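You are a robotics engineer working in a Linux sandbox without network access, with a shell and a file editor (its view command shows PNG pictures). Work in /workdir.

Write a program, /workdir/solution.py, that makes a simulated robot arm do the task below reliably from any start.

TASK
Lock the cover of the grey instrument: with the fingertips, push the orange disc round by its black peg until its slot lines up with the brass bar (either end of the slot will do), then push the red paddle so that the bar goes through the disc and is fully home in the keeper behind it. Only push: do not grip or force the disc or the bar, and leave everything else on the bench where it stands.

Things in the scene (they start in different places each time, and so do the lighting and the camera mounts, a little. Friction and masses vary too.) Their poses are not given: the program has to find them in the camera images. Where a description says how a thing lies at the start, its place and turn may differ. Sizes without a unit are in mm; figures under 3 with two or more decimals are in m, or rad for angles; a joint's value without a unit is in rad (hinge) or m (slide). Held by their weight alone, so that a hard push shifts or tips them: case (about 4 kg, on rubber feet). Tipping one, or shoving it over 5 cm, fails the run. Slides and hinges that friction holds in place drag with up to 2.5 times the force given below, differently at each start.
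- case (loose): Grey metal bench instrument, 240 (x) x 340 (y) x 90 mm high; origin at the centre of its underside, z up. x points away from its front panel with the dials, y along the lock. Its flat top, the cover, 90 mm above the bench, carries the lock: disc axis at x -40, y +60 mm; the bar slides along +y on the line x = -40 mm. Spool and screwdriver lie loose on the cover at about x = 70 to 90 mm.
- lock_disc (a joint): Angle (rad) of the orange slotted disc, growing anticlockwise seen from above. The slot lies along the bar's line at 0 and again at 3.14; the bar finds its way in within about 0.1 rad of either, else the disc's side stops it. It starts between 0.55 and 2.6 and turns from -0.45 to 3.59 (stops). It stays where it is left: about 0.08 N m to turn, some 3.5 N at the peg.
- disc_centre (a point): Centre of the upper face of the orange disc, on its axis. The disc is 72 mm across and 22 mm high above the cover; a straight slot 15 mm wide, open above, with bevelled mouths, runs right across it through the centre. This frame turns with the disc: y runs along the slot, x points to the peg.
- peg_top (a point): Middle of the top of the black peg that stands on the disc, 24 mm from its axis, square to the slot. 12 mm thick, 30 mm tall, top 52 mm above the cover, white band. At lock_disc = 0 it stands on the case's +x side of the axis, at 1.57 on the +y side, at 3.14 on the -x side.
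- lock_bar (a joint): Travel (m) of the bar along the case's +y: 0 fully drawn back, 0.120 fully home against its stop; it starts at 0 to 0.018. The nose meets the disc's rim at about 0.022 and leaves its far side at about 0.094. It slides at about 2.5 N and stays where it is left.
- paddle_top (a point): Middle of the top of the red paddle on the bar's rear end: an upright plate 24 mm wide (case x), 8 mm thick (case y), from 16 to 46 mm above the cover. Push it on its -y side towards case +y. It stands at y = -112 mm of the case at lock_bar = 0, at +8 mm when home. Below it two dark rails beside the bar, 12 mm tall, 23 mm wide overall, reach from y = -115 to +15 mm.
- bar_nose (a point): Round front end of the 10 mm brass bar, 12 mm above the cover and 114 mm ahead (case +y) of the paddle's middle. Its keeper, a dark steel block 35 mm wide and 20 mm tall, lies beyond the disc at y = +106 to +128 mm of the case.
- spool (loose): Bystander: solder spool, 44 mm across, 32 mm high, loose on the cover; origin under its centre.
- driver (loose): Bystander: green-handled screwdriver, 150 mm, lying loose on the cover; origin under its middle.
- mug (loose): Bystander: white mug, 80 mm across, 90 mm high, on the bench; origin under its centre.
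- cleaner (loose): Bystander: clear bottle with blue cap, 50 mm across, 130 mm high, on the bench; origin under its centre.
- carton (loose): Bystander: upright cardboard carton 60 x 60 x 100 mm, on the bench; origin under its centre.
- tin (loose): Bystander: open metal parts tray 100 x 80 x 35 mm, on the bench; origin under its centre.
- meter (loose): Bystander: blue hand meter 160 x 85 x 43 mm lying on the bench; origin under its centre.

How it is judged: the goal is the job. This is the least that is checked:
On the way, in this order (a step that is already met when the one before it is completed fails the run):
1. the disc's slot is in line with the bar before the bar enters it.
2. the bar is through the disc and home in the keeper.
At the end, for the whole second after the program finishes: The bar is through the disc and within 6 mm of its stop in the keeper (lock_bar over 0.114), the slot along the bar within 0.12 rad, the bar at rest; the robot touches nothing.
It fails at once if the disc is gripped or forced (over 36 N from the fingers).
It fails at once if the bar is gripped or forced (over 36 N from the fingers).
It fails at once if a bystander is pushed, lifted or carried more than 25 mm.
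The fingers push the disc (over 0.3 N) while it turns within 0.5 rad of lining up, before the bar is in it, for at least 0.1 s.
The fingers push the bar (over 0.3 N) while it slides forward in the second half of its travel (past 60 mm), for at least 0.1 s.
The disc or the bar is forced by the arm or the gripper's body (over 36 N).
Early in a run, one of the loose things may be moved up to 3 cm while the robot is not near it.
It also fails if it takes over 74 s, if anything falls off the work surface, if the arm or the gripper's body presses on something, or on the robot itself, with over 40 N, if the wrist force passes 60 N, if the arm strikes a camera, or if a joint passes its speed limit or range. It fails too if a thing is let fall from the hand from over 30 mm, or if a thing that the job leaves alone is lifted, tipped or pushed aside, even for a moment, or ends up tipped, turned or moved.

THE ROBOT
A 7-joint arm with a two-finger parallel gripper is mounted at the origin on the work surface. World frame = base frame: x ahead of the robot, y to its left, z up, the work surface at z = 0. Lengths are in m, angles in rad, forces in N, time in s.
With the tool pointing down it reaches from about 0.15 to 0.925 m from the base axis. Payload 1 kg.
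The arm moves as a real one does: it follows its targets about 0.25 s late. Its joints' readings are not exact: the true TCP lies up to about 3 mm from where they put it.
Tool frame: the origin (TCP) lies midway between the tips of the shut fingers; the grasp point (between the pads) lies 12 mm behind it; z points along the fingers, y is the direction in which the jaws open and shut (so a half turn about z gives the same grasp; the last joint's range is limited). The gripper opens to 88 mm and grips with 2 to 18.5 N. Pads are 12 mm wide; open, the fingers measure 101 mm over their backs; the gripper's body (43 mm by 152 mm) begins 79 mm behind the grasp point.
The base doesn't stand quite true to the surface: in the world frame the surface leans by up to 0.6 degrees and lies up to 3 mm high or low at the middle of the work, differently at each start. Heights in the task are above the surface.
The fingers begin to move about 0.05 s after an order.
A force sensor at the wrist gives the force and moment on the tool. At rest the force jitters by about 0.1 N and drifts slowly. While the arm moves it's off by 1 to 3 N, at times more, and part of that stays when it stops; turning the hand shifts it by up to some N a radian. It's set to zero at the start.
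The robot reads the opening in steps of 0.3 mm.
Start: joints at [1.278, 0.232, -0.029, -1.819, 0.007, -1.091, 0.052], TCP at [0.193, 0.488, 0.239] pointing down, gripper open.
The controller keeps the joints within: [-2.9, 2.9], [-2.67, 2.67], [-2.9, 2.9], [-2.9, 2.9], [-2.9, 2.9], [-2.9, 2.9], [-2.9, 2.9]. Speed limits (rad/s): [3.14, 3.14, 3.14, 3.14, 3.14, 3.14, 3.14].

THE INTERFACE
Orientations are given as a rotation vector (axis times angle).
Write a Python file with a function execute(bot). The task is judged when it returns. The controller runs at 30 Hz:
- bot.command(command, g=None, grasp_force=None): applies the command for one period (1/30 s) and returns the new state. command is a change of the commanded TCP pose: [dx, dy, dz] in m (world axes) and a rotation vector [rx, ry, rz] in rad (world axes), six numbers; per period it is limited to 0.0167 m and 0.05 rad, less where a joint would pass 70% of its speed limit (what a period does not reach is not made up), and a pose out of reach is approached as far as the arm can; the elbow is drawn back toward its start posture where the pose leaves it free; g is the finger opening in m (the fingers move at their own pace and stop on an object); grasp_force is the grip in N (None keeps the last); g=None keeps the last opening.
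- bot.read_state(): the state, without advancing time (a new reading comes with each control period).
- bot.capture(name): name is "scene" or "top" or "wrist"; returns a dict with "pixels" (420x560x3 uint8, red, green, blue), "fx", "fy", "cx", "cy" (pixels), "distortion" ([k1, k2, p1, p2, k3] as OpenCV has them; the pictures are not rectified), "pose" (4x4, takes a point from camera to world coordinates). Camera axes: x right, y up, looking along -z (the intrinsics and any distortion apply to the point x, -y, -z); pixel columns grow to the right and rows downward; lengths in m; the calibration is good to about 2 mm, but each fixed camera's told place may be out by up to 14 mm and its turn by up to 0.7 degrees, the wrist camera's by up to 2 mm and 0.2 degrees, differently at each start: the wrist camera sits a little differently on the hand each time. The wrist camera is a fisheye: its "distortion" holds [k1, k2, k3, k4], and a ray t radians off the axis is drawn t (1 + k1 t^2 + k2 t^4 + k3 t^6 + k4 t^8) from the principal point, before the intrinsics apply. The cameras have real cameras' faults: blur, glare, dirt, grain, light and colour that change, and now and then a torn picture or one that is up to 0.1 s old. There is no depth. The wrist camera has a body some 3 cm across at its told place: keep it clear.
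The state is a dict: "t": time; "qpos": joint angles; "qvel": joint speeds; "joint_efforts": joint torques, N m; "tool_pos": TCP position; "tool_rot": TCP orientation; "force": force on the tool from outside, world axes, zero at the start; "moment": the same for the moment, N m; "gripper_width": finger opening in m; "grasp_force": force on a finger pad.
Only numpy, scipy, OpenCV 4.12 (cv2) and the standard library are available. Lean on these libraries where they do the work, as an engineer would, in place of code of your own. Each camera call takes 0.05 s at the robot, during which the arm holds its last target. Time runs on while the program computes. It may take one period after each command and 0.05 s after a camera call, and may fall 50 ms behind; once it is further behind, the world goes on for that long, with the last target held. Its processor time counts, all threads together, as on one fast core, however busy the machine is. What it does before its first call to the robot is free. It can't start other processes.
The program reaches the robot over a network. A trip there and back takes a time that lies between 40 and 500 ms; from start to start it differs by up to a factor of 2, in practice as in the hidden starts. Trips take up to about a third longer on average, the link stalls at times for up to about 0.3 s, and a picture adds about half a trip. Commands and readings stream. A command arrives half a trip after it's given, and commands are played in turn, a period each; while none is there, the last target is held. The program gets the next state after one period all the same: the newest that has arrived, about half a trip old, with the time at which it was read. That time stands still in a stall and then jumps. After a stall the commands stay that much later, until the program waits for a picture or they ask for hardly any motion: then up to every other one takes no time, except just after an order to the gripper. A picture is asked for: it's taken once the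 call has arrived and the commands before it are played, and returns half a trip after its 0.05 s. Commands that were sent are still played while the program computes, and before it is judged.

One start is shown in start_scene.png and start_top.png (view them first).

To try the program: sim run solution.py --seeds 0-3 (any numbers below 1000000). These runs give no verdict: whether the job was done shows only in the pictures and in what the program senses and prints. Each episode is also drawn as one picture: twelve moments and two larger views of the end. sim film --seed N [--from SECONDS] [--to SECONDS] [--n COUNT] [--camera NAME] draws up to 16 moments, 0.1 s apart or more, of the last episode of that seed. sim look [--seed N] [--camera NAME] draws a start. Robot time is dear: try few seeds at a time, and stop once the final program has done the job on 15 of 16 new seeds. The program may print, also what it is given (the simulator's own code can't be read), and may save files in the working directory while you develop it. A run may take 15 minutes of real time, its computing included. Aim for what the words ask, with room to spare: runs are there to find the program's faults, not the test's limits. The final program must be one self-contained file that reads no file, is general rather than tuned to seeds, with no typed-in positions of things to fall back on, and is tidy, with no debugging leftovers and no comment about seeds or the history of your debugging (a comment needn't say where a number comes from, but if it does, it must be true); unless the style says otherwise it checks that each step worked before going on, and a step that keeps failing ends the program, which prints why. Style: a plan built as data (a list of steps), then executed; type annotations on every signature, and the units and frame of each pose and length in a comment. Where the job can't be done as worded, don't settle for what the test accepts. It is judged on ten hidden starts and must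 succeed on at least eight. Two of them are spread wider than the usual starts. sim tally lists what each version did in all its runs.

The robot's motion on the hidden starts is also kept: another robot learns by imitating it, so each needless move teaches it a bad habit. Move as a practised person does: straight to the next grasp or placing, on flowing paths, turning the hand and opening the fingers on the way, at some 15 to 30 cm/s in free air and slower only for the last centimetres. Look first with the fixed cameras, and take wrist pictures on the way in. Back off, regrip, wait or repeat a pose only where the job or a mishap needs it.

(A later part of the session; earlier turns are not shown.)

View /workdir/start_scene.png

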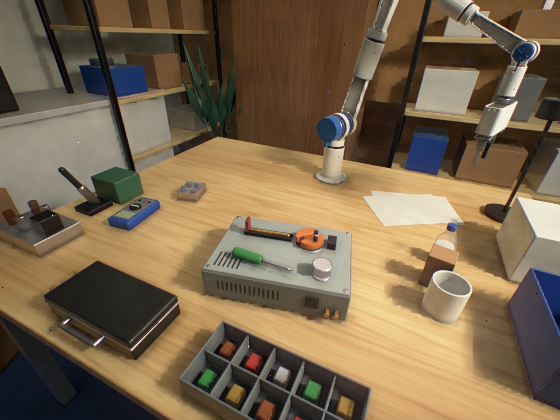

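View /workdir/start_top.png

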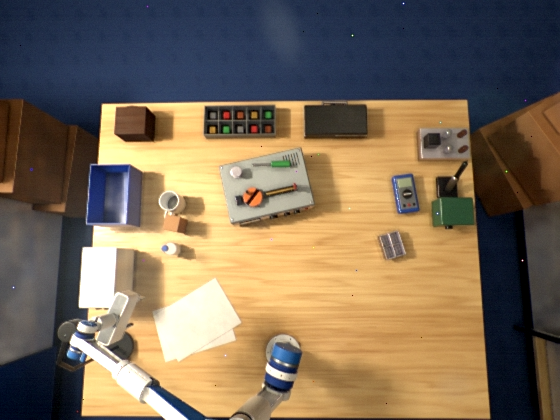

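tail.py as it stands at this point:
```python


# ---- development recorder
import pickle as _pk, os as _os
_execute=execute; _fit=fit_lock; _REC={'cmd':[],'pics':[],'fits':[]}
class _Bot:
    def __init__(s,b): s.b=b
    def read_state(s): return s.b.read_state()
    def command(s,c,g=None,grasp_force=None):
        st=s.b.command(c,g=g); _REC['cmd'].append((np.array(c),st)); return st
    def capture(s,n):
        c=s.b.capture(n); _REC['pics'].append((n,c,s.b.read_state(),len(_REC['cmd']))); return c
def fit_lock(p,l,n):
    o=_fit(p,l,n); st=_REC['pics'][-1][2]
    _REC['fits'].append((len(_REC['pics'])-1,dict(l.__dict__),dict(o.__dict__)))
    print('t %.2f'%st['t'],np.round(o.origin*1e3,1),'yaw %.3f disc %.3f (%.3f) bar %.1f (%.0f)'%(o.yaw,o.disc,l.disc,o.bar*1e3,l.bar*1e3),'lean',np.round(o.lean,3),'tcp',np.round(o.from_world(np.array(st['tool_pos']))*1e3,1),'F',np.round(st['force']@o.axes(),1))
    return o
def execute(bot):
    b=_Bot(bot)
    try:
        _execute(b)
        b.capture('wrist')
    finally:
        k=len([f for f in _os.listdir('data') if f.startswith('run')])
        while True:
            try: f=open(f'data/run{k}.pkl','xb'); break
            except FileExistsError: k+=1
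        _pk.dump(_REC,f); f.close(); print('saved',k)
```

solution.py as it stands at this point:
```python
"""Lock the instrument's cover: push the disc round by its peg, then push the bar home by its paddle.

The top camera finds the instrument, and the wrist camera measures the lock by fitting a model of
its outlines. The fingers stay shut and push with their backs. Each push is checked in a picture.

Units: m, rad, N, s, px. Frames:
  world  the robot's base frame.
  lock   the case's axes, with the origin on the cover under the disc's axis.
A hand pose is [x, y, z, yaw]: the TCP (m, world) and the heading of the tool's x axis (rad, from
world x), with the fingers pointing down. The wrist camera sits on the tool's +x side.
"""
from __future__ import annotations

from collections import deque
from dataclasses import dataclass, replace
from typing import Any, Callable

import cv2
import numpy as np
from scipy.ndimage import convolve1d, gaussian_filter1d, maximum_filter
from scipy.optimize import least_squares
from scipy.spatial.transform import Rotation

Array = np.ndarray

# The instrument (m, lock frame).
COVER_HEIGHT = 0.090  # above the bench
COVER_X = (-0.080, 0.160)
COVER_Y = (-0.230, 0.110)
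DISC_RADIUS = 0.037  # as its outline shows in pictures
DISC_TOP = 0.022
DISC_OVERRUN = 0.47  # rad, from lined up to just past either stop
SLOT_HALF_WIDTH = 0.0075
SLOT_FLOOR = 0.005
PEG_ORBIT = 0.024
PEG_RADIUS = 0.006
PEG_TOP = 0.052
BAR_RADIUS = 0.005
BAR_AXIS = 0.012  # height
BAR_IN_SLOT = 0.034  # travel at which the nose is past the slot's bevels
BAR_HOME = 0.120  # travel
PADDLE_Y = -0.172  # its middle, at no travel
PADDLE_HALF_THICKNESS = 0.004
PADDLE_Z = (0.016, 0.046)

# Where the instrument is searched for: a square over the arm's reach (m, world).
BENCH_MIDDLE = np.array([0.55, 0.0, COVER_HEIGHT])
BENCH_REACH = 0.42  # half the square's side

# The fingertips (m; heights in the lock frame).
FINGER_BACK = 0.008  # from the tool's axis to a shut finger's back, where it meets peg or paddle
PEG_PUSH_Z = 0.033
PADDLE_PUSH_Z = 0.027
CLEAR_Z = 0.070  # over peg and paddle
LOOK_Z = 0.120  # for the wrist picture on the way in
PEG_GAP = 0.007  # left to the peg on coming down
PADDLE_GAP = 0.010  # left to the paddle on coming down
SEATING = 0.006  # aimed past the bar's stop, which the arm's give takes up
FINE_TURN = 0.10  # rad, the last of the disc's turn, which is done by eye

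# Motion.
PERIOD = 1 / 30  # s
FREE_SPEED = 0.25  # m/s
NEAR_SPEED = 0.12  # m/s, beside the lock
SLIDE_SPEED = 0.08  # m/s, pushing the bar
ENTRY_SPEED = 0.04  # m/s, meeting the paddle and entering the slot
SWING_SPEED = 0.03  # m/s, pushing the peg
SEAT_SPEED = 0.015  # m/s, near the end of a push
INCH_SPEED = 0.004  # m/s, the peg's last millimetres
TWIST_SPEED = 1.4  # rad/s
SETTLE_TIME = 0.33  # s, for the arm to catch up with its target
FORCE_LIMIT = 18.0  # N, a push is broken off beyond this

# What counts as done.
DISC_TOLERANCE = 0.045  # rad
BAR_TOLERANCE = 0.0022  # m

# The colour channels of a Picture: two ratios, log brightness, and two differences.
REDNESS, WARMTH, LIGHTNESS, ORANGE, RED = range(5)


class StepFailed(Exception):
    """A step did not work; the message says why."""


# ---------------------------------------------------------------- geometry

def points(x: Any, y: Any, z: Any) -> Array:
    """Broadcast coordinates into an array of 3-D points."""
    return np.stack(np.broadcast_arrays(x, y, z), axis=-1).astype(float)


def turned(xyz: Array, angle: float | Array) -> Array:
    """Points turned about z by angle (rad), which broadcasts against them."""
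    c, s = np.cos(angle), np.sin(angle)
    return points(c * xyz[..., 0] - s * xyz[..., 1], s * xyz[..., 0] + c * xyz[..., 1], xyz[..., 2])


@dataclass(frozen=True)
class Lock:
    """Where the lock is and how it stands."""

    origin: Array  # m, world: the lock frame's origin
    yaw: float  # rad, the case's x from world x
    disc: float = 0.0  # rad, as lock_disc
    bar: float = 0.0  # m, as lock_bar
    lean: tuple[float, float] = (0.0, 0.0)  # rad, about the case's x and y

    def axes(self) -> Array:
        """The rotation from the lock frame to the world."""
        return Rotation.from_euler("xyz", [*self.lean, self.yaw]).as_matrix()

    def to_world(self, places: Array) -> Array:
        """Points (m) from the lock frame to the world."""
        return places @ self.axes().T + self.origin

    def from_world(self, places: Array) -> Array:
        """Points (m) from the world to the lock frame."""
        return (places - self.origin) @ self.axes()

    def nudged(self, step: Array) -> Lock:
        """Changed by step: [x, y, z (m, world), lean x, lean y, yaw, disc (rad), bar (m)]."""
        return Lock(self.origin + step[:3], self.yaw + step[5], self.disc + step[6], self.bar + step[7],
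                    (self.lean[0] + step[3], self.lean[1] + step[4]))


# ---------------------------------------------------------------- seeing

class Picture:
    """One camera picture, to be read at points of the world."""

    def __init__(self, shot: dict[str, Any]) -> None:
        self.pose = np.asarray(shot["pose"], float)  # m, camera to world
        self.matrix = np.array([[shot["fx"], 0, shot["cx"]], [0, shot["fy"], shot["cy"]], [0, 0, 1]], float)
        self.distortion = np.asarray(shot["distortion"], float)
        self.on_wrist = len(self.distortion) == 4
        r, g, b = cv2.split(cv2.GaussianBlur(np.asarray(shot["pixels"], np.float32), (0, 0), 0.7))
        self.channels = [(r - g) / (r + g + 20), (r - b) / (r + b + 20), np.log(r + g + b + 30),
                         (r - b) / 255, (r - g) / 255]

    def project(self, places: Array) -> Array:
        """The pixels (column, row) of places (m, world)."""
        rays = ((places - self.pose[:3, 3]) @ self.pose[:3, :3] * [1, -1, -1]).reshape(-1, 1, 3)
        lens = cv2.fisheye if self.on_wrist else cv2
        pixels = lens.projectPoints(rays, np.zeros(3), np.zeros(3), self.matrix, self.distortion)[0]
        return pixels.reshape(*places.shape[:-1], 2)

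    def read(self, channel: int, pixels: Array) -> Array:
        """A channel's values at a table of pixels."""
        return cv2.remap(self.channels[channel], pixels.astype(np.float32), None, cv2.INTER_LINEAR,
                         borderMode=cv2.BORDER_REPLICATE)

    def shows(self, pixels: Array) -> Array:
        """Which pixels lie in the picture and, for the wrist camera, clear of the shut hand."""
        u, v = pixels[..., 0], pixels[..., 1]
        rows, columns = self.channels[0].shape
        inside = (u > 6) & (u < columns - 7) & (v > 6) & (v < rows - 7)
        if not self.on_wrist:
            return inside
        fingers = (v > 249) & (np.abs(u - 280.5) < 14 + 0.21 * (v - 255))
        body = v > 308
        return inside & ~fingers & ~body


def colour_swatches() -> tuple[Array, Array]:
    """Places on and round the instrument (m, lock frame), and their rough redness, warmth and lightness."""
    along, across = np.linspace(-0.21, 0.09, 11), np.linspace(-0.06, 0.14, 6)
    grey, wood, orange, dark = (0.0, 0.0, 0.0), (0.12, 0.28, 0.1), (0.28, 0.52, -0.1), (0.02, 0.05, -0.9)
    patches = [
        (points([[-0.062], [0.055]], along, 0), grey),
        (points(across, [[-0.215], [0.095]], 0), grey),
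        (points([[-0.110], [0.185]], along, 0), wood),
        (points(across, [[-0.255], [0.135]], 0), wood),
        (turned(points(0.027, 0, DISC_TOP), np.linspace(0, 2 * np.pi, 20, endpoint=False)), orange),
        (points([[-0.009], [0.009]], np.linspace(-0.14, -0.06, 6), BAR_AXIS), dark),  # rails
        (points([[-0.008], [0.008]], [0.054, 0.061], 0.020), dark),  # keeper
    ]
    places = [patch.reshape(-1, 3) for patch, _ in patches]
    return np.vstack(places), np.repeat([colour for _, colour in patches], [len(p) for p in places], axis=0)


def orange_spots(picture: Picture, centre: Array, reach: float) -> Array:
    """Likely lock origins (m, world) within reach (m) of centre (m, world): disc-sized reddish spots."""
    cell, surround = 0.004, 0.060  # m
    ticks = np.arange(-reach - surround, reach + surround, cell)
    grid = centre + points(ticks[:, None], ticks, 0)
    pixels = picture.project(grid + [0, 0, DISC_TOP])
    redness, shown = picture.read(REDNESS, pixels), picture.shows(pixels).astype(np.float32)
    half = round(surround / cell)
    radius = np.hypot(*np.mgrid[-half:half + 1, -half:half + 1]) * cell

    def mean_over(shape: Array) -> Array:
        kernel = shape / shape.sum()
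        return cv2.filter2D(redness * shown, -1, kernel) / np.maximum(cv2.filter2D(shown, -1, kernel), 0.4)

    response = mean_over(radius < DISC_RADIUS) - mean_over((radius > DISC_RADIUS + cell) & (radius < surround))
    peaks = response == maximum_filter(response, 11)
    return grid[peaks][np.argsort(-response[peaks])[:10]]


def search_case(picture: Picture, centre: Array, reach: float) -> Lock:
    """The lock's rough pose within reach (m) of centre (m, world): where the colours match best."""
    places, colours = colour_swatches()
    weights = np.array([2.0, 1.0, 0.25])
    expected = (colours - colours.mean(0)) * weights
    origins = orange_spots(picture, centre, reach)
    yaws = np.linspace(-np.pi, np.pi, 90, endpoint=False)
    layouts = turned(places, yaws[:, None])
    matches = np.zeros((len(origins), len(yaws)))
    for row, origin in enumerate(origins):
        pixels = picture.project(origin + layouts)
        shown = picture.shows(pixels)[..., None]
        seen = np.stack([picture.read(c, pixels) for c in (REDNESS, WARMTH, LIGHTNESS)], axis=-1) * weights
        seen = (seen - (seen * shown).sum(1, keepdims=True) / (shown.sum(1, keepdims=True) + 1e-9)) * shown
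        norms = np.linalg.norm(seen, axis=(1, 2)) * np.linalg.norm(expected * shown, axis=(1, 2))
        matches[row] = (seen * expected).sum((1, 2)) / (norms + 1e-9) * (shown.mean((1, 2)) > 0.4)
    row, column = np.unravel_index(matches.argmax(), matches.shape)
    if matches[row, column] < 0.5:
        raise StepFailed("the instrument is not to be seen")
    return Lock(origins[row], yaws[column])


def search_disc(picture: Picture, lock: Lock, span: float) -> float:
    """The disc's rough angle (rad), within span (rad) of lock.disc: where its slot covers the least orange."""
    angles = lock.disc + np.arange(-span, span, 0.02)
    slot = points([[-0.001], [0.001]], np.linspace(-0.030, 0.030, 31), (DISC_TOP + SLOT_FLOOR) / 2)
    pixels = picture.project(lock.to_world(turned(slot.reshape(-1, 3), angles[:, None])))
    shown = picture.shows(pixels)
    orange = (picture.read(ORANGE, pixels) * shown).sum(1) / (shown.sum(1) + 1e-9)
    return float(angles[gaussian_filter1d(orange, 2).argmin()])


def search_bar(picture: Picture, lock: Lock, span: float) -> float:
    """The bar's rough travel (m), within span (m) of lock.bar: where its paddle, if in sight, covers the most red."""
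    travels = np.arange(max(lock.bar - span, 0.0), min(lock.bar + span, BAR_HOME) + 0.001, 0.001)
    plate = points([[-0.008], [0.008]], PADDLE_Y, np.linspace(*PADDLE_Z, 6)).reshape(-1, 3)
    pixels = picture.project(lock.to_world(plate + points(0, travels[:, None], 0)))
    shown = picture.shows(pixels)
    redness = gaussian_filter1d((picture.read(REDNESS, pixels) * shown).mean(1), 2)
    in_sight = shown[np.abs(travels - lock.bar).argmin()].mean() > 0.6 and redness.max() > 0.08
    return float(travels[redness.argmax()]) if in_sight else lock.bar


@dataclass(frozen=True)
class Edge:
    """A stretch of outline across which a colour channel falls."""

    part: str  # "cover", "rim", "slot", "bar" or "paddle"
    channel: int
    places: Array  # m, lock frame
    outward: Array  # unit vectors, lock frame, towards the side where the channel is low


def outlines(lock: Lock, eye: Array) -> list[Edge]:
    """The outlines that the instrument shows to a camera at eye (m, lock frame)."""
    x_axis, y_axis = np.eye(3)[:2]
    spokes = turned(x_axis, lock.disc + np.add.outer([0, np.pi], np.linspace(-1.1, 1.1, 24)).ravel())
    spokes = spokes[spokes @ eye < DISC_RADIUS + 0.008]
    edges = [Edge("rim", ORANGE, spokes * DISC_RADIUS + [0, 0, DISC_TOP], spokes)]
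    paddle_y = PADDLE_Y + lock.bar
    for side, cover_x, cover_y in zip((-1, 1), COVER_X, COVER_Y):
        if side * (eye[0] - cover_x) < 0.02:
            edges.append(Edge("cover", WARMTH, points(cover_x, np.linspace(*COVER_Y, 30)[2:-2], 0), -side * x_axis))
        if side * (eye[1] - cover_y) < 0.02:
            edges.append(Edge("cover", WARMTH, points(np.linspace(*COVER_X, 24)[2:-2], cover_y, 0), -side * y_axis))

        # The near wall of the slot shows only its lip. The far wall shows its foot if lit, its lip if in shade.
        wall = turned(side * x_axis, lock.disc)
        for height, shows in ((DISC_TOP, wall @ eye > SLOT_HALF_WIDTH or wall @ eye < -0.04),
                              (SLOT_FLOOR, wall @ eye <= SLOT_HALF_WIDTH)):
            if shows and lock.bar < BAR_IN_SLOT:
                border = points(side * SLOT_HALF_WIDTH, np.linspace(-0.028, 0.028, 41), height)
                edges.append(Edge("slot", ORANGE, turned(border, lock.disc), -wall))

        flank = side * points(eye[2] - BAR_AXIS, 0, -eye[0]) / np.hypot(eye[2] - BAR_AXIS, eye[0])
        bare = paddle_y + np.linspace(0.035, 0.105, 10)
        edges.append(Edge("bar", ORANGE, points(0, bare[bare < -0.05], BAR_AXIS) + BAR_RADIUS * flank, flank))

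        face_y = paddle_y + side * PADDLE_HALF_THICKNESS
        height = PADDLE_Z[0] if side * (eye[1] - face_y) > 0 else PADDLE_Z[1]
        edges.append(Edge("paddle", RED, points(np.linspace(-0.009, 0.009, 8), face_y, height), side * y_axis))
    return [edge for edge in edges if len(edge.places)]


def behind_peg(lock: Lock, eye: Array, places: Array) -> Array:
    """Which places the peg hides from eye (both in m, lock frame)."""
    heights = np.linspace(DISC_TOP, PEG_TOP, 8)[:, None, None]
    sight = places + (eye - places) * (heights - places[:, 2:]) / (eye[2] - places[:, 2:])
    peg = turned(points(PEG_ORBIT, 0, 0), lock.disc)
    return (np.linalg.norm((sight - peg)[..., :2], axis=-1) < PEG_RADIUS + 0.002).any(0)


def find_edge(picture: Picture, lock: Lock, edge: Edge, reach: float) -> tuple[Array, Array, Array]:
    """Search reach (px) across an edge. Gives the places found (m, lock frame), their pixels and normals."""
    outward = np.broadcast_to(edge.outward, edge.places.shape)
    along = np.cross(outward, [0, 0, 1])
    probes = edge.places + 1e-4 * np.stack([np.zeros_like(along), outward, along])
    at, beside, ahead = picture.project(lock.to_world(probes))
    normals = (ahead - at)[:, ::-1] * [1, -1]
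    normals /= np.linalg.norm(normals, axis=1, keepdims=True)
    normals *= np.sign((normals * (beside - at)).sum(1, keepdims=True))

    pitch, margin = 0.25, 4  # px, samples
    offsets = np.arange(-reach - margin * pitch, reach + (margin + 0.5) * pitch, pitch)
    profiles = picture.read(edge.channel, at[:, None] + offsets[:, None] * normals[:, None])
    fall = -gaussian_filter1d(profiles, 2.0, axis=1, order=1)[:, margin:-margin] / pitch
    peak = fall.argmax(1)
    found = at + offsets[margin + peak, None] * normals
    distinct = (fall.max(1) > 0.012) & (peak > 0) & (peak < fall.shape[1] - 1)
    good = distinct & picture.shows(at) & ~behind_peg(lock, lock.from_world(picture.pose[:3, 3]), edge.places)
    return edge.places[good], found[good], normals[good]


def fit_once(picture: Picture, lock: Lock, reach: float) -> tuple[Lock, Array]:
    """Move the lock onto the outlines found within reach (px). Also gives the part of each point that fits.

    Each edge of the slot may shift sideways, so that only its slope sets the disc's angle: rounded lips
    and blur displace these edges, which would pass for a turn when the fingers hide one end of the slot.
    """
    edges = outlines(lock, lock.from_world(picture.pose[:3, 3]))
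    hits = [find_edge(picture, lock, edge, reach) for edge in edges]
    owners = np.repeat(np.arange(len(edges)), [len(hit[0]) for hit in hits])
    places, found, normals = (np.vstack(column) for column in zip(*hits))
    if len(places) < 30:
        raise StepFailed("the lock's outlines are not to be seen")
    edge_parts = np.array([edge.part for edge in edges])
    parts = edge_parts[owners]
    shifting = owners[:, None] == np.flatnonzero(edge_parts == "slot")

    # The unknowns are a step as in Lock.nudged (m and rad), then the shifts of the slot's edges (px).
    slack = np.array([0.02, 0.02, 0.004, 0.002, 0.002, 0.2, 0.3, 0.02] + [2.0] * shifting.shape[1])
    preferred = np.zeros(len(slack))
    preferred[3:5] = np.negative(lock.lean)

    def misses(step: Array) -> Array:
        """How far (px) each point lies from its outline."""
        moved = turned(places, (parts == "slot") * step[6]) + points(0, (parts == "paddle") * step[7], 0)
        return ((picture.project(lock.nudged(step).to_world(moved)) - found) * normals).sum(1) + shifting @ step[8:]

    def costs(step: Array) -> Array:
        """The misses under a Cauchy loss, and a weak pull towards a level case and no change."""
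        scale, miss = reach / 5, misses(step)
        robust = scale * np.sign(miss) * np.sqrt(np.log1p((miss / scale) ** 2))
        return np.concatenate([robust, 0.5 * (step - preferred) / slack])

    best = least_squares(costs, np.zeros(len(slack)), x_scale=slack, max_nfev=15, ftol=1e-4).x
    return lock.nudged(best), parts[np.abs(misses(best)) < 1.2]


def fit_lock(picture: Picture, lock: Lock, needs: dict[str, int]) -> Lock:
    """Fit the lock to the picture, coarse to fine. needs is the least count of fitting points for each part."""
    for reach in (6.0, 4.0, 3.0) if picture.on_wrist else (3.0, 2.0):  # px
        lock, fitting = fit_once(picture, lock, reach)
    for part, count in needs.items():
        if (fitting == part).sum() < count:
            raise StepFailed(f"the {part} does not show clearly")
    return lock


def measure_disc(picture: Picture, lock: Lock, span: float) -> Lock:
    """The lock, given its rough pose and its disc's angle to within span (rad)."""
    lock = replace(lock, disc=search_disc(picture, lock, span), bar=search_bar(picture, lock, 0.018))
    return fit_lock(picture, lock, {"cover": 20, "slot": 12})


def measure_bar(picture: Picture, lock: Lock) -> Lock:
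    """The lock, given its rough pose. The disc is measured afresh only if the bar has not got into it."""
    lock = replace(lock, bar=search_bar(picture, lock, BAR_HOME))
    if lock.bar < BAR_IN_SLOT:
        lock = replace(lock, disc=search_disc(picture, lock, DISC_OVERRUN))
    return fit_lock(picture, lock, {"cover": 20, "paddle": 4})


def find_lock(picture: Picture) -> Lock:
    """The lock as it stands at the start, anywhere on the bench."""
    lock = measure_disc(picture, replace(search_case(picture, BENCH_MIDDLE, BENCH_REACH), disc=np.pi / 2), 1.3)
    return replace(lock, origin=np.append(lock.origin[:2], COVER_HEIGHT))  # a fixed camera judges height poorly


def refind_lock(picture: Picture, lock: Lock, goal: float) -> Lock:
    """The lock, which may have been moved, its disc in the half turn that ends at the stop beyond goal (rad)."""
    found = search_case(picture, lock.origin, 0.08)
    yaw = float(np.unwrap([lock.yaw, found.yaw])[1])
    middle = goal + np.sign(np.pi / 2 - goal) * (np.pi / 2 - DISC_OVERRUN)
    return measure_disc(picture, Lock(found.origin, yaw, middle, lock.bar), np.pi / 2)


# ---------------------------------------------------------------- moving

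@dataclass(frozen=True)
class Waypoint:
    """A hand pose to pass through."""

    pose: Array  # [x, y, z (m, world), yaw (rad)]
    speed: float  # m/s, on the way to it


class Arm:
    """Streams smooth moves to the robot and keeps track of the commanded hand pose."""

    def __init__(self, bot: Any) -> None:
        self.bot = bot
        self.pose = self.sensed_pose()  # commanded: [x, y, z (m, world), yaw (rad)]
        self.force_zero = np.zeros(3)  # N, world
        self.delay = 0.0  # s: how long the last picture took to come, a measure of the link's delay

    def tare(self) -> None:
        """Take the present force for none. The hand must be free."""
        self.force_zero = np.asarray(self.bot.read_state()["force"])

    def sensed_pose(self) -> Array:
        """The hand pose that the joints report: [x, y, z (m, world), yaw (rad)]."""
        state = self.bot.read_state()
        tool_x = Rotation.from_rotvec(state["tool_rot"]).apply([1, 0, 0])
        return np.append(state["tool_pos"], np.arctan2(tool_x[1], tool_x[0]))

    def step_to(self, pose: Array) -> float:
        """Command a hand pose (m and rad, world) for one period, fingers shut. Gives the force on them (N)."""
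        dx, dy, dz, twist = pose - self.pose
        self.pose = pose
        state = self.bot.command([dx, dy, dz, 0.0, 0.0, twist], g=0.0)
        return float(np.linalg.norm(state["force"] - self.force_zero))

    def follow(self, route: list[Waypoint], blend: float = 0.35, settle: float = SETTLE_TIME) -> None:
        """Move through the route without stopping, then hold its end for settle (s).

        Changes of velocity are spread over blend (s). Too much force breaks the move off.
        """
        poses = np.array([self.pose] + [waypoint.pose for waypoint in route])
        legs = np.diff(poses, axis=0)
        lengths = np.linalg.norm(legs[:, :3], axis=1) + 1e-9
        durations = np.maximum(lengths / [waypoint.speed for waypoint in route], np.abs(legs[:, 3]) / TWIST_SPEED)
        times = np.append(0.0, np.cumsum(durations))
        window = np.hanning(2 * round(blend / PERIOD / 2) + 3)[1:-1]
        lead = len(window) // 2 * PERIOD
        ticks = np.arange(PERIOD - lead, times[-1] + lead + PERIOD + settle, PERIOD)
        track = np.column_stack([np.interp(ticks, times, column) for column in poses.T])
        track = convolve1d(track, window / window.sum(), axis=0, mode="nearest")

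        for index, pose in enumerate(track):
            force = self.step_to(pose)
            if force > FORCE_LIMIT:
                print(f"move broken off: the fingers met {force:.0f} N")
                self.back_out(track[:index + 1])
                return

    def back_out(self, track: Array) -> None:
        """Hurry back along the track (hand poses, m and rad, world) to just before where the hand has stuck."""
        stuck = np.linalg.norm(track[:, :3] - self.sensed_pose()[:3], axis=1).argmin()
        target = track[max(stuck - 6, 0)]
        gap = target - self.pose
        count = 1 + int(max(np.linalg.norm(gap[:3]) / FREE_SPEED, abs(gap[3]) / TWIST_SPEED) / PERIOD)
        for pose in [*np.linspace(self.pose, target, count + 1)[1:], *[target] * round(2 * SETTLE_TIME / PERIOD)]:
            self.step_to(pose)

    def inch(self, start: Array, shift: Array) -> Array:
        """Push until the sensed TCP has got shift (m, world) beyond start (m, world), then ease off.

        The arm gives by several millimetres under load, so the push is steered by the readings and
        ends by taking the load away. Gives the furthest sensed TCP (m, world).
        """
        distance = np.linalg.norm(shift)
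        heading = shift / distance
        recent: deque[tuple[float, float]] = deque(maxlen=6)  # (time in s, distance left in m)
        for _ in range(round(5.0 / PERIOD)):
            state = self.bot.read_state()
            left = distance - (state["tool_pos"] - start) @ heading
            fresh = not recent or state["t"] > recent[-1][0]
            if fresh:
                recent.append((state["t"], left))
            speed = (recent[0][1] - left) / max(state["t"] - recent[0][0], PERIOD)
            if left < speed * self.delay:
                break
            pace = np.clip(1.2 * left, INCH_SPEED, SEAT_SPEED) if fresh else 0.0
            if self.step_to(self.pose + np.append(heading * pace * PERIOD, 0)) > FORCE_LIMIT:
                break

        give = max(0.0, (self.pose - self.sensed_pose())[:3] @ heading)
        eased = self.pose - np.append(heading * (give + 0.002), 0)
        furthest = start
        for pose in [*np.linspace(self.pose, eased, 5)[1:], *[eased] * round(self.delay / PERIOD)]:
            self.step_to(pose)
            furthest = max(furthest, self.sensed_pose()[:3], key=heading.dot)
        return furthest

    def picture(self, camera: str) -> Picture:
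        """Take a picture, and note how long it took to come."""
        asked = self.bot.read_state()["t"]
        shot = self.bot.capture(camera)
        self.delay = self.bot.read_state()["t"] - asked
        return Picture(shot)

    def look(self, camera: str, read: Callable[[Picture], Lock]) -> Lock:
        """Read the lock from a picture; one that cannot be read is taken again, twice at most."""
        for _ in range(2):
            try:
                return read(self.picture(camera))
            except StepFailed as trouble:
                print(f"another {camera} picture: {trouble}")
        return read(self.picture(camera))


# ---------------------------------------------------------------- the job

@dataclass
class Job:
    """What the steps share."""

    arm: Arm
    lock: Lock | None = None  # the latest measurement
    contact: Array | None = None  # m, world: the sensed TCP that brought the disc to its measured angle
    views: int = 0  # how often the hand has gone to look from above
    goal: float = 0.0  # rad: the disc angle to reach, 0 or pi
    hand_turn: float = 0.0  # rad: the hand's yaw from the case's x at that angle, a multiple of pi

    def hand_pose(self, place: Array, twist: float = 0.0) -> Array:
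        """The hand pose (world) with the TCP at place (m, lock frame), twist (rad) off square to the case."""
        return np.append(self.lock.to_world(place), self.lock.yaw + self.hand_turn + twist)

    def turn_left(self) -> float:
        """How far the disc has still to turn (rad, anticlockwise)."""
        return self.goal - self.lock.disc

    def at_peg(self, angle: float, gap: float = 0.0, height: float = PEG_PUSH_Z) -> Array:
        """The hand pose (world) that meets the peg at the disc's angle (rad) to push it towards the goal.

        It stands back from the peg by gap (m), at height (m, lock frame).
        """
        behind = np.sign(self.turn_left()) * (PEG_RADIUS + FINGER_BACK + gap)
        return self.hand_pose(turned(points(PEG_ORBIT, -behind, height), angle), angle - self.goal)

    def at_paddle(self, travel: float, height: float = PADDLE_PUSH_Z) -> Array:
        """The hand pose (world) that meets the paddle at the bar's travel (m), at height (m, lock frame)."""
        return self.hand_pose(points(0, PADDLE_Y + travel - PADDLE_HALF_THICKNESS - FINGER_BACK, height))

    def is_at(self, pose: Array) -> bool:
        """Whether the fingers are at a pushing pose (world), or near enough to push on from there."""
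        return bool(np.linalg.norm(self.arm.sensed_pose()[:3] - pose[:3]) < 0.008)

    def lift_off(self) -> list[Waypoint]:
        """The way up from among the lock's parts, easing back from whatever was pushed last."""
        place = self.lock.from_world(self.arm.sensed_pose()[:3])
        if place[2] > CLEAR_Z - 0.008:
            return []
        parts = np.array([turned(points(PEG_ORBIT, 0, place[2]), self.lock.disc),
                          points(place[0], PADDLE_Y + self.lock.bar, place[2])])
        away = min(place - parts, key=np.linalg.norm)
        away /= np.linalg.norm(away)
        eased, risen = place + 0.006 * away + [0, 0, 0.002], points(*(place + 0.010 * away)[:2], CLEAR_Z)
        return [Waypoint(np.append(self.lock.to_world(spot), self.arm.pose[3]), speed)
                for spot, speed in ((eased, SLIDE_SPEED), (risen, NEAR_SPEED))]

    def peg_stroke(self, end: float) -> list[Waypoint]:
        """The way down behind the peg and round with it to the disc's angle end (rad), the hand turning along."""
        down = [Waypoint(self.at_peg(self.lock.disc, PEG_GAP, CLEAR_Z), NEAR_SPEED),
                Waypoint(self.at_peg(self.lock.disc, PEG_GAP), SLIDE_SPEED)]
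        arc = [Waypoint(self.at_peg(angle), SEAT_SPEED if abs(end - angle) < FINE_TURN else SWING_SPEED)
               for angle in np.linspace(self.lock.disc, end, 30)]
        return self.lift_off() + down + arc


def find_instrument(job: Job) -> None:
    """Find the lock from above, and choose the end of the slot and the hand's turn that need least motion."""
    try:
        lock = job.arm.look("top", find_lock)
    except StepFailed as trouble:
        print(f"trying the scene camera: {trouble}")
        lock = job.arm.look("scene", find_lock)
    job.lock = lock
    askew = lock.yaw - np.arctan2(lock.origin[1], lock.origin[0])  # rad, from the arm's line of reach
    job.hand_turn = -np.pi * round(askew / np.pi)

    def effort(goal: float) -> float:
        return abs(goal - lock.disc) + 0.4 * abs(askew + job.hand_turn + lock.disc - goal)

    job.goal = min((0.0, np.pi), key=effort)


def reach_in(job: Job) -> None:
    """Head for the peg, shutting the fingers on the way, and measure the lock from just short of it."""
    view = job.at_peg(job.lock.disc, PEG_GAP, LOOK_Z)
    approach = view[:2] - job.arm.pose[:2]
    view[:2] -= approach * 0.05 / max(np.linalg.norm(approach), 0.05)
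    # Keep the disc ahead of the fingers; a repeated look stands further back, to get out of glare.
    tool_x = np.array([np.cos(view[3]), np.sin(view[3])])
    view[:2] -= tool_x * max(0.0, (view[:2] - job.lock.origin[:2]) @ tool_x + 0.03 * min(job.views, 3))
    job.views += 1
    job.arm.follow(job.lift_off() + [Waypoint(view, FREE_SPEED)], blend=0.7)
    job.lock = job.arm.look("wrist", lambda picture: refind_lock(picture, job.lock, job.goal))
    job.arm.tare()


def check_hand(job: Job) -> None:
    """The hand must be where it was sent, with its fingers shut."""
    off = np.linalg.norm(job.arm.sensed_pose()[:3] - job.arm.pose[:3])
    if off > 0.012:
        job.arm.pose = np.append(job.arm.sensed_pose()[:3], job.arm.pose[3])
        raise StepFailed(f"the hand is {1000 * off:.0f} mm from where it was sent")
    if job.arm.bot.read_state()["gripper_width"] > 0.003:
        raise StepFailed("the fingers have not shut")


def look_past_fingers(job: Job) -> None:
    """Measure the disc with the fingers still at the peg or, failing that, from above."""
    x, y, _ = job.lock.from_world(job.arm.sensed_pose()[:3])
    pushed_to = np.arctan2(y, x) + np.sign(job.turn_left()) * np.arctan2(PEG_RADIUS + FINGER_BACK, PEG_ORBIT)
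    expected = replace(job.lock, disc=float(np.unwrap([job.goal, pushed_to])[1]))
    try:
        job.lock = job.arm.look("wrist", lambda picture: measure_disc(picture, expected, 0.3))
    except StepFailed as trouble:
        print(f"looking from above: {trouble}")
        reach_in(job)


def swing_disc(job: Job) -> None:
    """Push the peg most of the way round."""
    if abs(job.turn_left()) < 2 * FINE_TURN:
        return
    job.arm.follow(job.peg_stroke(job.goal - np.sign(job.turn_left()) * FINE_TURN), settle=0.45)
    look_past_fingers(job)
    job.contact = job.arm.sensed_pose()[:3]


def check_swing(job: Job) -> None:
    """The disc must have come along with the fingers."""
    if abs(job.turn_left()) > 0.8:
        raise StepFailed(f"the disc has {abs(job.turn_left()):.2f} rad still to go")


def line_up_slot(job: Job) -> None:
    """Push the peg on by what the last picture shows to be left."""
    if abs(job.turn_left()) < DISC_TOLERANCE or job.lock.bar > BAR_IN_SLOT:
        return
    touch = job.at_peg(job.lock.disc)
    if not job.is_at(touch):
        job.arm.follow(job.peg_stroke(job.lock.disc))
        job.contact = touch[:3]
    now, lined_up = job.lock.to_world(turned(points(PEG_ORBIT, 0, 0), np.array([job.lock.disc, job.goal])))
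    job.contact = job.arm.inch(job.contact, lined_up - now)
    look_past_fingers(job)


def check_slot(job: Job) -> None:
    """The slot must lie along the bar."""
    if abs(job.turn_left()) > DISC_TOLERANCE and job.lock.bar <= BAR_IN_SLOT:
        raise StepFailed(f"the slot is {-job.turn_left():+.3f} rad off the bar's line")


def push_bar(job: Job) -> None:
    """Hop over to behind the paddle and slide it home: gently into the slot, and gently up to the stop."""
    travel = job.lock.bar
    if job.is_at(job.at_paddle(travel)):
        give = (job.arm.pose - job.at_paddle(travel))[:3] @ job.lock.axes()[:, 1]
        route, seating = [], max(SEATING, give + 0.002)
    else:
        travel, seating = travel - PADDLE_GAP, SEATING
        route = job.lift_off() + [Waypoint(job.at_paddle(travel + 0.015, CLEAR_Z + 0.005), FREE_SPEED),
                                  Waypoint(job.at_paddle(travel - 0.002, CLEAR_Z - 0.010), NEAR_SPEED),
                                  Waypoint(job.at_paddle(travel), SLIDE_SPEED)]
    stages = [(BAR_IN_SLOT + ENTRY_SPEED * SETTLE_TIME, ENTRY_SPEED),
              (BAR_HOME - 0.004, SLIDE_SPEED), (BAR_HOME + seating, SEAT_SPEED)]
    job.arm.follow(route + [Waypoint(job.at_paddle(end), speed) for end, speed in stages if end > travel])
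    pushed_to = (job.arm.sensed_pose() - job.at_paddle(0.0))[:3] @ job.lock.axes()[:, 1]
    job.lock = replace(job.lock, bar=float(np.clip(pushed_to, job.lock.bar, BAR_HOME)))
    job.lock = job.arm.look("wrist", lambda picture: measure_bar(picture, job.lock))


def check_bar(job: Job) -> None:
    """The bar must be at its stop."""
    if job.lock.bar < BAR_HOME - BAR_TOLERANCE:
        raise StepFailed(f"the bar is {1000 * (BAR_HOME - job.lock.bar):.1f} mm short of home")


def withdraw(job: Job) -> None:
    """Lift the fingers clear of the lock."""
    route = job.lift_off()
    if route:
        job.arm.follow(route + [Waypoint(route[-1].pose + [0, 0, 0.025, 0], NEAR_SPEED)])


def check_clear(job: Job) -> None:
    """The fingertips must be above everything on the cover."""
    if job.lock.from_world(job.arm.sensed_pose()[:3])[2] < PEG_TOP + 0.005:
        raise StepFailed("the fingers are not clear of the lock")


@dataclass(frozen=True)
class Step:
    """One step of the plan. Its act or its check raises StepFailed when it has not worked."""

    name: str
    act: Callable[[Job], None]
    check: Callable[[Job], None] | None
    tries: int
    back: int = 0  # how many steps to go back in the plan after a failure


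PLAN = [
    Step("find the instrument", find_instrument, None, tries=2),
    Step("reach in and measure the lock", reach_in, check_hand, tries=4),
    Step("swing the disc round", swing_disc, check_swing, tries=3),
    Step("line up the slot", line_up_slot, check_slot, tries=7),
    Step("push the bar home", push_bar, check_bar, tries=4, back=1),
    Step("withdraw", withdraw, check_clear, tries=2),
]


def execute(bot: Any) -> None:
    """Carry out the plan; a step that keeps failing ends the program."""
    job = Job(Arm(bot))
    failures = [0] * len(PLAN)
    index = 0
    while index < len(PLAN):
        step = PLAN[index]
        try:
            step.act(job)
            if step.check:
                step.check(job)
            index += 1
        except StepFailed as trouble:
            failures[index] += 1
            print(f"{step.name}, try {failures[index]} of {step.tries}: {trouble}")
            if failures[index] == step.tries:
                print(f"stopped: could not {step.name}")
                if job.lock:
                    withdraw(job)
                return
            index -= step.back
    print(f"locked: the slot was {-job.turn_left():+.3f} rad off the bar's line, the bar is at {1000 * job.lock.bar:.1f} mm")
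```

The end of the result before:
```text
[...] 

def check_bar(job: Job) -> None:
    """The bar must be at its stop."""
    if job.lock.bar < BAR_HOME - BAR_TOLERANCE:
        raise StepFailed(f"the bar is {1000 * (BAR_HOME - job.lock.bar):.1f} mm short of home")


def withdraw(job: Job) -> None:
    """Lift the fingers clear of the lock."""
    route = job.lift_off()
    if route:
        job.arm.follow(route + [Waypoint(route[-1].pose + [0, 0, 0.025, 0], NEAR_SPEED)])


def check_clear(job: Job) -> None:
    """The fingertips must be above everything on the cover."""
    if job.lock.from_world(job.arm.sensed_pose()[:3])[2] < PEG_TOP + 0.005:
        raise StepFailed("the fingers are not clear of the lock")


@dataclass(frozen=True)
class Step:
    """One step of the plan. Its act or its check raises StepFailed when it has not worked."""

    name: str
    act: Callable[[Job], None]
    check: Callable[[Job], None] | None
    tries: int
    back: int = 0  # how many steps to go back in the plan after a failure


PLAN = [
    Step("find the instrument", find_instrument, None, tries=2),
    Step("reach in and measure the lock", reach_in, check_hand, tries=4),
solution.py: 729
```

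```bash
cd /workdir; python3 - <<'E'
s=open('solution.py').read()
def rep(a,b):
    global s
    assert s.count(a)==1,(s.count(a),a)
    s=s.replace(a,b)
rep('''    """The lock as it stands at the start, anywhere on the bench."""''','''    """The lock as it stands at the start, anywhere on the bench, from a fixed camera.

    That is too coarse for the cover's height or the bar's travel: the bar counts as drawn back for now.
    """''')
rep("COVER_HEIGHT))  # a fixed camera judges height poorly","COVER_HEIGHT), bar=0.0)")
rep('''        self.delay = 0.0  # s: how long the last picture took to come, a measure of the link's delay''','''        self.waits: list[float] = []  # s: how long each picture took to come, a measure of the link's delay''')
rep('''self.delay = self.bot.read_state()["t"] - asked''','''self.waits.append(self.bot.read_state()["t"] - asked)''')
rep("        heading = shift / distance\n","        heading = shift / distance\n        delay = float(np.median(self.waits))\n")
rep("speed * self.delay","speed * delay")
rep("round(self.delay / PERIOD)","round(delay / PERIOD)")
rep('''    def step_to(self, pose: Array) -> float:
        """Command a hand pose (m and rad, world) for one period, fingers shut. Gives the force on them (N)."""''','''    def force(self) -> float:
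        """The size of the force on the fingers (N)."""
        return float(np.linalg.norm(self.bot.read_state()["force"] - self.force_zero))

    def step_to(self, pose: Array) -> None:
        """Command a hand pose (m and rad, world) for one period, fingers shut."""''')
rep('''        state = self.bot.command([dx, dy, dz, 0.0, 0.0, twist], g=0.0)
        return float(np.linalg.norm(state["force"] - self.force_zero))
''','''        self.bot.command([dx, dy, dz, 0.0, 0.0, twist], g=0.0)
''')
rep('''        for index, pose in enumerate(track):
            force = self.step_to(pose)
            if force > FORCE_LIMIT:
                print(f"move broken off: the fingers met {force:.0f} N")''','''        limit = max(FORCE_LIMIT, self.force() + 4.0)  # N: a move that starts under load can still get away
        for index, pose in enumerate(track):
            self.step_to(pose)
            if self.force() > limit:
                print(f"move broken off: the fingers met {self.force():.0f} N")''')
rep('''            if left < speed * delay:
''','''            if left < speed * delay or self.force() > FORCE_LIMIT:
''')
rep('''            if self.step_to(self.pose + np.append(heading * pace * PERIOD, 0)) > FORCE_LIMIT:
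                break
''','''            self.step_to(self.pose + np.append(heading * pace * PERIOD, 0))
''')
rep("NEAR_SPEED = 0.12","NEAR_SPEED = 0.15")
rep('''    print(f"locked: the slot was {-job.turn_left():+.3f} rad off the bar's line, the bar is at {1000 * job.lock.bar:.1f} mm")''','''    print(f"locked: slot lined up to {-job.turn_left():+.3f} rad, bar pushed to {1000 * job.lock.bar:.1f} mm")''')
open('solution.py','w').write(s)
E
cat > fault_over.py <<'E'

_inch=Arm.inch; _n=[0]
def _bad(self,start,shift):
    _n[0]+=1
    return _inch(self,start,shift*(1+0.004/np.linalg.norm(shift)) if _n[0]==1 else shift)
Arm.inch=_bad
_pic=Arm.picture; _m=[0]
def _blind(self,cam):
    p=_pic(self,cam); _m[0]+=1
    if _m[0] in (1,2,3,5,6,7): p.channels=[c*0 for c in p.channels]
    return p
Arm.picture=_blind
E
cat > fault_jam.py <<'E'

_n=[0]
def _lazy(job):
    _n[0]+=1
    if _n[0]==1: print('true left',job.turn_left()); job.lock=replace(job.lock,disc=job.goal)
    else: line_up_slot(job)
PLAN[3]=replace(PLAN[3],act=_lazy)
E
cat solution.py tail.py fault_over.py > dev.py; sim run dev.py --seeds 8-8; cat solution.py tail.py fault_jam.py > dev.py; sim run dev.py --seeds 7-7
```

```text
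seed 8: ran (28.46 s, 0.72 s of it while the program computed)
  peaks (forces smoothed over 0.04 s; joint_speed as a share of its limit): {'wrist_N': 11.18, 'joint_speed': 0.28}
  printed:
    another top picture: the instrument is not to be seen
    another top picture: the instrument is not to be seen
    trying the scene camera: the instrument is not to be seen
    another scene picture: the slot does not show clearly
    another scene picture: the instrument is not to be seen
    find the instrument, try 1 of 2: the instrument is not to be seen
    another top picture: the instrument is not to be seen
    t 1.62 [555.4 262.7  81.9] yaw 0.311 disc 2.316 (2.291) bar 8.2 (9) lean [-0.     0.001] tcp [-276.4  325.1  156.1] F [ 0.   0.1 -0.2]
    t 4.51 [554.  269.2  83.7] yaw 0.311 disc 2.336 (2.370) bar 2.3 (4) lean [-0.004  0.001] tcp [-35.5  62.2 126.1] F [0.5 1.3 0.2]
    t 7.46 [552.5 269.4  85.3] yaw 0.310 disc 2.799 (2.794) bar 1.4 (0) lean [-0.003 -0.003] tcp [-18.9  20.9  31.3] F [ 3.4  4.8 -2.1]
    t 9.85 [552.6 269.8  85.1] yaw 0.309 disc 3.307 (3.309) bar 1.1 (0) lean [-0.004 -0.003] tcp [-23.3   8.9  31.5] F [ 0.3  2.8 -1.3]
    line up the slot, try 1 of 7: the slot is +0.165 rad off the bar's line
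    t 14.61 [552.4 270.1  85. ] yaw 0.309 disc 3.096 (3.088) bar 1.1 (0) lean [-0.005 -0.002] tcp [-22.4 -13.5  33.4] F [-0.2 -2.7  2.6]
    line up the slot, try 2 of 7: the slot is -0.046 rad off the bar's line
    t 17.90 [552.6 269.5  85.1] yaw 0.310 disc 3.094 (3.093) bar 1.3 (0) lean [-0.004 -0.003] tcp [-23.1  15.9  33. ] F [-0.2  1.2 -0.1]
    line up the slot, try 3 of 7: the slot is -0.048 rad off the bar's line
    t 20.29 [552.6 269.6  85.1] yaw 0.310 disc 3.121 (3.115) bar 1.1 (0) lean [-0.003 -0.003] tcp [-22.9  13.2  33.6] F [ 0.7  3.9 -0.4]
    t 25.71 [552.2 271.3  85.6] yaw 0.311 disc 3.121 (3.121) bar 119.5 (120) lean [-0.006  0.   ] tcp [ -0.8 -65.7  26.9] F [ -1.  -10.1  -0.1]
    locked: slot lined up to -0.021 rad, bar pushed to 119.5 mm
    saved 18
seed 8 drawn, picture: /workdir/pics/film_21_8.png
1 run
seed 7: ran (28.74 s, 0.17 s of it while the program computed)
  peaks (forces smoothed over 0.04 s; joint_speed as a share of its limit): {'wrist_N': 28.25, 'joint_speed': 0.29}
  printed:
    t 0.14 [559.3 236.6  93.2] yaw -0.296 disc 1.159 (1.151) bar 17.2 (18) lean [-0. -0.] tcp [-423.6  133.6  144.7] F [-0.1  0.1 -0.1]
    t 3.07 [561.5 240.9  90.4] yaw -0.303 disc 1.162 (1.170) bar 10.6 (0) lean [0.002 0.005] tcp [-66.5  24.  119.7] F [ 0.1 -0.2  0.3]
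    t 6.41 [562.2 239.9  91.2] yaw -0.305 disc 0.415 (0.268) bar 12.2 (12) lean [ 0.006 -0.   ] tcp [20.8 21.6 32. ] F [ 0.1  4.7 -1.2]
    true left -0.415142061671539
    move broken off: the fingers met 19 N
    t 10.49 [563.3 242.3  90.8] yaw -0.306 disc 0.387 (0.450) bar 20.3 (24) lean [0.001 0.   ] tcp [-1.000e-01 -1.716e+02  2.740e+01] F [-0.1 -0.3 -0.2]
    push the bar home, try 1 of 4: the bar is 99.7 mm short of home
    t 16.38 [562.2 240.6  90.8] yaw -0.307 disc 0.082 (0.171) bar 18.0 (20) lean [ 0.003 -0.001] tcp [19.8 12.8 34.3] F [-1.4  0.5  1.2]
    line up the slot, try 1 of 7: the slot is +0.082 rad off the bar's line
    t 18.44 [562.1 240.5  90.9] yaw -0.307 disc 0.082 (0.090) bar 18.6 (18) lean [ 0.003 -0.001] tcp [19.3 15.  34.1] F [ 0.1 -0.7  0.2]
    line up the slot, try 2 of 7: the slot is +0.082 rad off the bar's line
    t 20.95 [562.1 240.5  90.8] yaw -0.307 disc -0.000 (0.020) bar 18.2 (19) lean [ 0.003 -0.001] tcp [18.7 10.5 34. ] F [-1.6  0.4  0.6]
    t 25.93 [562.7 241.9  90.4] yaw -0.302 disc -0.000 (-0.000) bar 118.6 (119) lean [ 0.003 -0.002] tcp [ -0.3 -66.3  28.2] F [ -5.  -13.    9.9]
    locked: slot lined up to -0.000 rad, bar pushed to 118.6 mm
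    saved 19
seed 7 drawn, picture: /workdir/pics/film_22_7.png
1 run
```

```bash
cd /workdir; python3 - <<'E'
s=open('solution.py').read()
def rep(a,b):
    global s
    assert s.count(a)==1,(s.count(a),a)
    s=s.replace(a,b)
rep('''    touch = job.at_peg(job.lock.disc)
    if not job.is_at(touch):
        job.arm.follow(job.peg_stroke(job.lock.disc))
        job.contact = touch[:3]
    now, lined_up = job.lock.to_world(turned(points(PEG_ORBIT, 0, 0), np.array([job.lock.disc, job.goal])))
''','''    angle = job.lock.disc
    if not job.is_at(job.at_peg(angle)):
        angle = job.goal - np.clip(job.turn_left(), -FINE_TURN, FINE_TURN)
        job.arm.follow(job.peg_stroke(angle))
        job.contact = job.at_peg(angle)[:3]
    now, lined_up = job.lock.to_world(turned(points(PEG_ORBIT, 0, 0), np.array([angle, job.goal])))
''')
rep("DISC_TOLERANCE = 0.045","DISC_TOLERANCE = 0.05")
open('solution.py','w').write(s)
E
cat solution.py tail.py > dev.py; sim run dev.py --seeds 116-116; sim run dev.py --seeds 9-11
cat > clear.py <<'E'
import pickle,sys,numpy as np,solution as S
for k in map(int,sys.argv[1:]):
    R=pickle.load(open(f'data/run{k}.pkl','rb'));L=[S.Lock(**f[2]) for f in R['fits']];n=[R['pics'][f[0]][3] for f in R['fits']]
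    P=np.array([s['tool_pos'] for _,s in R['cmd']]);t=np.array([s['t'] for _,s in R['cmd']])
    a=L[1].from_world(P[n[1]:n[2]])*1e3;peg=S.turned(np.array([24.,0,0]),L[1].disc)
    i=np.argmax(a[:,2]<54);d1=np.hypot(*(a[i]-peg)[:2])-13
    b=L[-2].from_world(P[n[-2]:n[-1]])*1e3;peg=S.turned(np.array([24.,0,0]),L[-2].disc)
    over=(np.hypot(*(b-peg)[:,:2].T)<12.5);pad=-172+L[-2].bar*1e3;j=np.argmax((b[:,1]<-100)&(b[:,2]<48))
    op=(abs(b[:j,1]-pad)<11)
    q=np.array([s['qpos'] for _,s in R['cmd']])
    print(k,'gap to peg at its top %.1f'%d1,'| over peg %.1f'%(b[over,2].min()-52 if over.any() else 99),'| over paddle %.1f'%(b[:j][op,2].min()-46),'| gap to paddle %.1f'%(pad-4-6.5-b[j,1]),'| min z disc %.1f'%(a[:,2].min()-22),'| max|q|',abs(q).max(0).round(1))
E
python3 clear.py 20 21 22 23
```

```text
seed 116: ran (17.11 s, 0.21 s of it while the program computed)
  peaks (forces smoothed over 0.04 s; joint_speed as a share of its limit): {'wrist_N': 14.8, 'joint_speed': 0.31}
  printed:
    t 0.13 [511.5 134.4  80.9] yaw 0.479 disc 1.569 (1.591) bar 9.5 (12) lean [0. 0.] tcp [-119.9  460.4  156.8] F [-0.1  0.   0.1]
    t 3.12 [520.8 116.9  86.2] yaw 0.492 disc 1.590 (1.590) bar 6.2 (7) lean [-0.004 -0.003] tcp [  8.1  91.5 124.8] F [-0.9  0.1  0.3]
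    t 7.07 [519.7 120.9  87.5] yaw 0.489 disc 2.878 (2.874) bar 5.6 (9) lean [-0.003 -0.009] tcp [-19.9  18.5  32.1] F [ 4.5  4.6 -2.1]
    t 9.05 [519.8 121.   87.7] yaw 0.489 disc 3.138 (3.149) bar 5.8 (6) lean [-0.003 -0.007] tcp [-23.5  13.2  32.3] F [-0.3 -0.4  0.4]
    t 14.35 [519.4 122.6  87.9] yaw 0.491 disc 3.138 (3.138) bar 120.2 (120) lean [-0.001 -0.004] tcp [ -1.3 -65.3  27.6] F [ -1.2 -13.2  -6.3]
    locked: slot lined up to -0.004 rad, bar pushed to 120.2 mm
    saved 20
seed 116 drawn, picture: /workdir/pics/film_23_116.png
1 run
seed 9: ran (17.29 s, 0.19 s of it while the program computed)
  peaks (forces smoothed over 0.04 s; joint_speed as a share of its limit): {'wrist_N': 10.9, 'joint_speed': 0.3}
  printed:
    t 0.14 [ 626.2 -100.2   77. ] yaw 0.315 disc 1.994 (1.971) bar 15.9 (18) lean [0. 0.] tcp [-229.9  693.6  160.8] F [ 0.1  0.1 -0.1]
    t 4.11 [ 612.6 -104.6   84. ] yaw 0.302 disc 2.018 (2.050) bar 12.4 (16) lean [-0.007 -0.001] tcp [  6.   77.3 126.3] F [-0.7  0.3 -0.7]
    t 7.40 [ 612.8 -104.3   84.9] yaw 0.303 disc 2.717 (2.725) bar 11.2 (12) lean [-0.004 -0.005] tcp [-17.1  24.4  32.3] F [2.5 6.6 2.5]
    t 9.39 [ 612.9 -104.1   84.8] yaw 0.303 disc 3.121 (3.124) bar 11.5 (12) lean [-0.005 -0.005] tcp [-22.5  15.6  31.9] F [-0.2 -0.  -0.4]
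    t 14.53 [ 612.7 -102.5   85.3] yaw 0.304 disc 3.121 (3.121) bar 120.4 (120) lean [-0.005  0.001] tcp [ -0.5 -63.5  27.1] F [ 3.3 -9.2 -4.4]
    locked: slot lined up to -0.021 rad, bar pushed to 120.4 mm
    saved 21
seed 10: ran (21.86 s, 0.22 s of it while the program computed)
  peaks (forces smoothed over 0.04 s; joint_speed as a share of its limit): {'wrist_N': 9.03, 'joint_speed': 0.31}
  printed:
    t 0.13 [658.  -30.2  77.8] yaw -0.394 disc 1.606 (1.631) bar 1.2 (6) lean [-0.  0.] tcp [-628.4  300.2  160.1] F [ 0.   0.  -0.2]
    t 4.16 [657.6 -32.7  85.9] yaw -0.379 disc 1.590 (1.790) bar 0.0 (0) lean [0.001 0.005] tcp [-67.2   1.8 123.7] F [-0.1 -0.1  0. ]
    t 8.12 [658.  -31.   86.2] yaw -0.392 disc 0.432 (0.321) bar -2.2 (4) lean [ 0.001 -0.001] tcp [21.1 22.4 32.3] F [-3.8  4.8  3.7]
    t 10.15 [658.  -31.1  86.2] yaw -0.392 disc 0.051 (-0.008) bar -1.7 (0) lean [-0.    -0.002] tcp [23.2 13.8 32.4] F [ 0.1  0.5 -0.2]
    line up the slot, try 1 of 7: the slot is +0.051 rad off the bar's line
    t 13.53 [657.9 -31.2  86. ] yaw -0.391 disc -0.005 (-0.038) bar -1.7 (0) lean [-0.    -0.001] tcp [22.4 12.3 33.5] F [ 0.8  3.3 -1.2]
    t 19.05 [659.3 -29.   85.9] yaw -0.388 disc -0.005 (-0.005) bar 118.5 (119) lean [-0.002  0.001] tcp [ -1.  -67.1  27.9] F [-2.3 -5.6  5.1]
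    locked: slot lined up to -0.005 rad, bar pushed to 118.5 mm
    saved 23
seed 11: ran (19.72 s, 0.49 s of it while the program computed)
  peaks (forces smoothed over 0.04 s; joint_speed as a share of its limit): {'wrist_N': 13.98, 'joint_speed': 0.35}
  printed:
    another top picture: the slot does not show clearly
    another top picture: the lock's outlines are not to be seen
    trying the scene camera: the slot does not show clearly
    t 1.05 [507.4 154.8  73.9] yaw -0.522 disc 2.277 (2.111) bar 12.5 (13) lean [-0.001 -0.001] tcp [-438.5  132.1  164.8] F [ 0.1 -0.1 -0.1]
    t 4.43 [527.9 170.4  80.2] yaw -0.522 disc 0.853 (0.810) bar 12.8 (18) lean [-0.005  0.001] tcp [-58.4  19.6 130.3] F [-0.2  0.6  0.2]
    t 9.40 [526.2 169.8  81.9] yaw -0.523 disc 2.823 (2.821) bar 12.8 (12) lean [-0.004 -0.006] tcp [-19.7  21.5  31.9] F [ 3.6  4.9 -2.1]
    t 11.70 [526.6 170.   81.6] yaw -0.525 disc 3.146 (3.146) bar 12.0 (13) lean [-0.006 -0.006] tcp [-22.4  14.2  31.7] F [-0.1  0.3 -0.1]
    t 16.88 [527.4 170.9  81.9] yaw -0.522 disc 3.146 (3.146) bar 119.5 (120) lean [-0.005 -0.002] tcp [ -0.8 -64.4  27.1] F [-3.1 -9.5  9.4]
    locked: slot lined up to +0.004 rad, bar pushed to 119.5 mm
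    saved 22
seed 9 drawn, picture: /workdir/pics/film_26_9.png
seed 10 drawn, picture: /workdir/pics/film_26_10.png
seed 11 drawn, picture: /workdir/pics/film_26_11.png
3 run
20 gap to peg at its top 8.3 | over peg 10.7 | over paddle 20.2 | gap to paddle 10.6 | min z disc 11.2 | max|q| [1.3 0.5 0.4 2.  0.2 1.1 1.4]
21 gap to peg at its top 8.5 | over peg 13.0 | over paddle 19.1 | gap to paddle 10.3 | min z disc 11.1 | max|q| [1.3 0.7 0.4 2.  0.2 1.1 0.7]
22 gap to peg at its top 6.7 | over peg 12.8 | over paddle 20.8 | gap to paddle 10.4 | min z disc 11.3 | max|q| [1.3 0.6 0.5 2.1 0.4 1.1 2.8]
23 gap to peg at its top 7.6 | over peg 10.7 | over paddle 19.2 | gap to paddle 11.2 | min z disc 10.8 | max|q| [1.3 0.7 0.3 2.  0.2 1.1 1.2]
```

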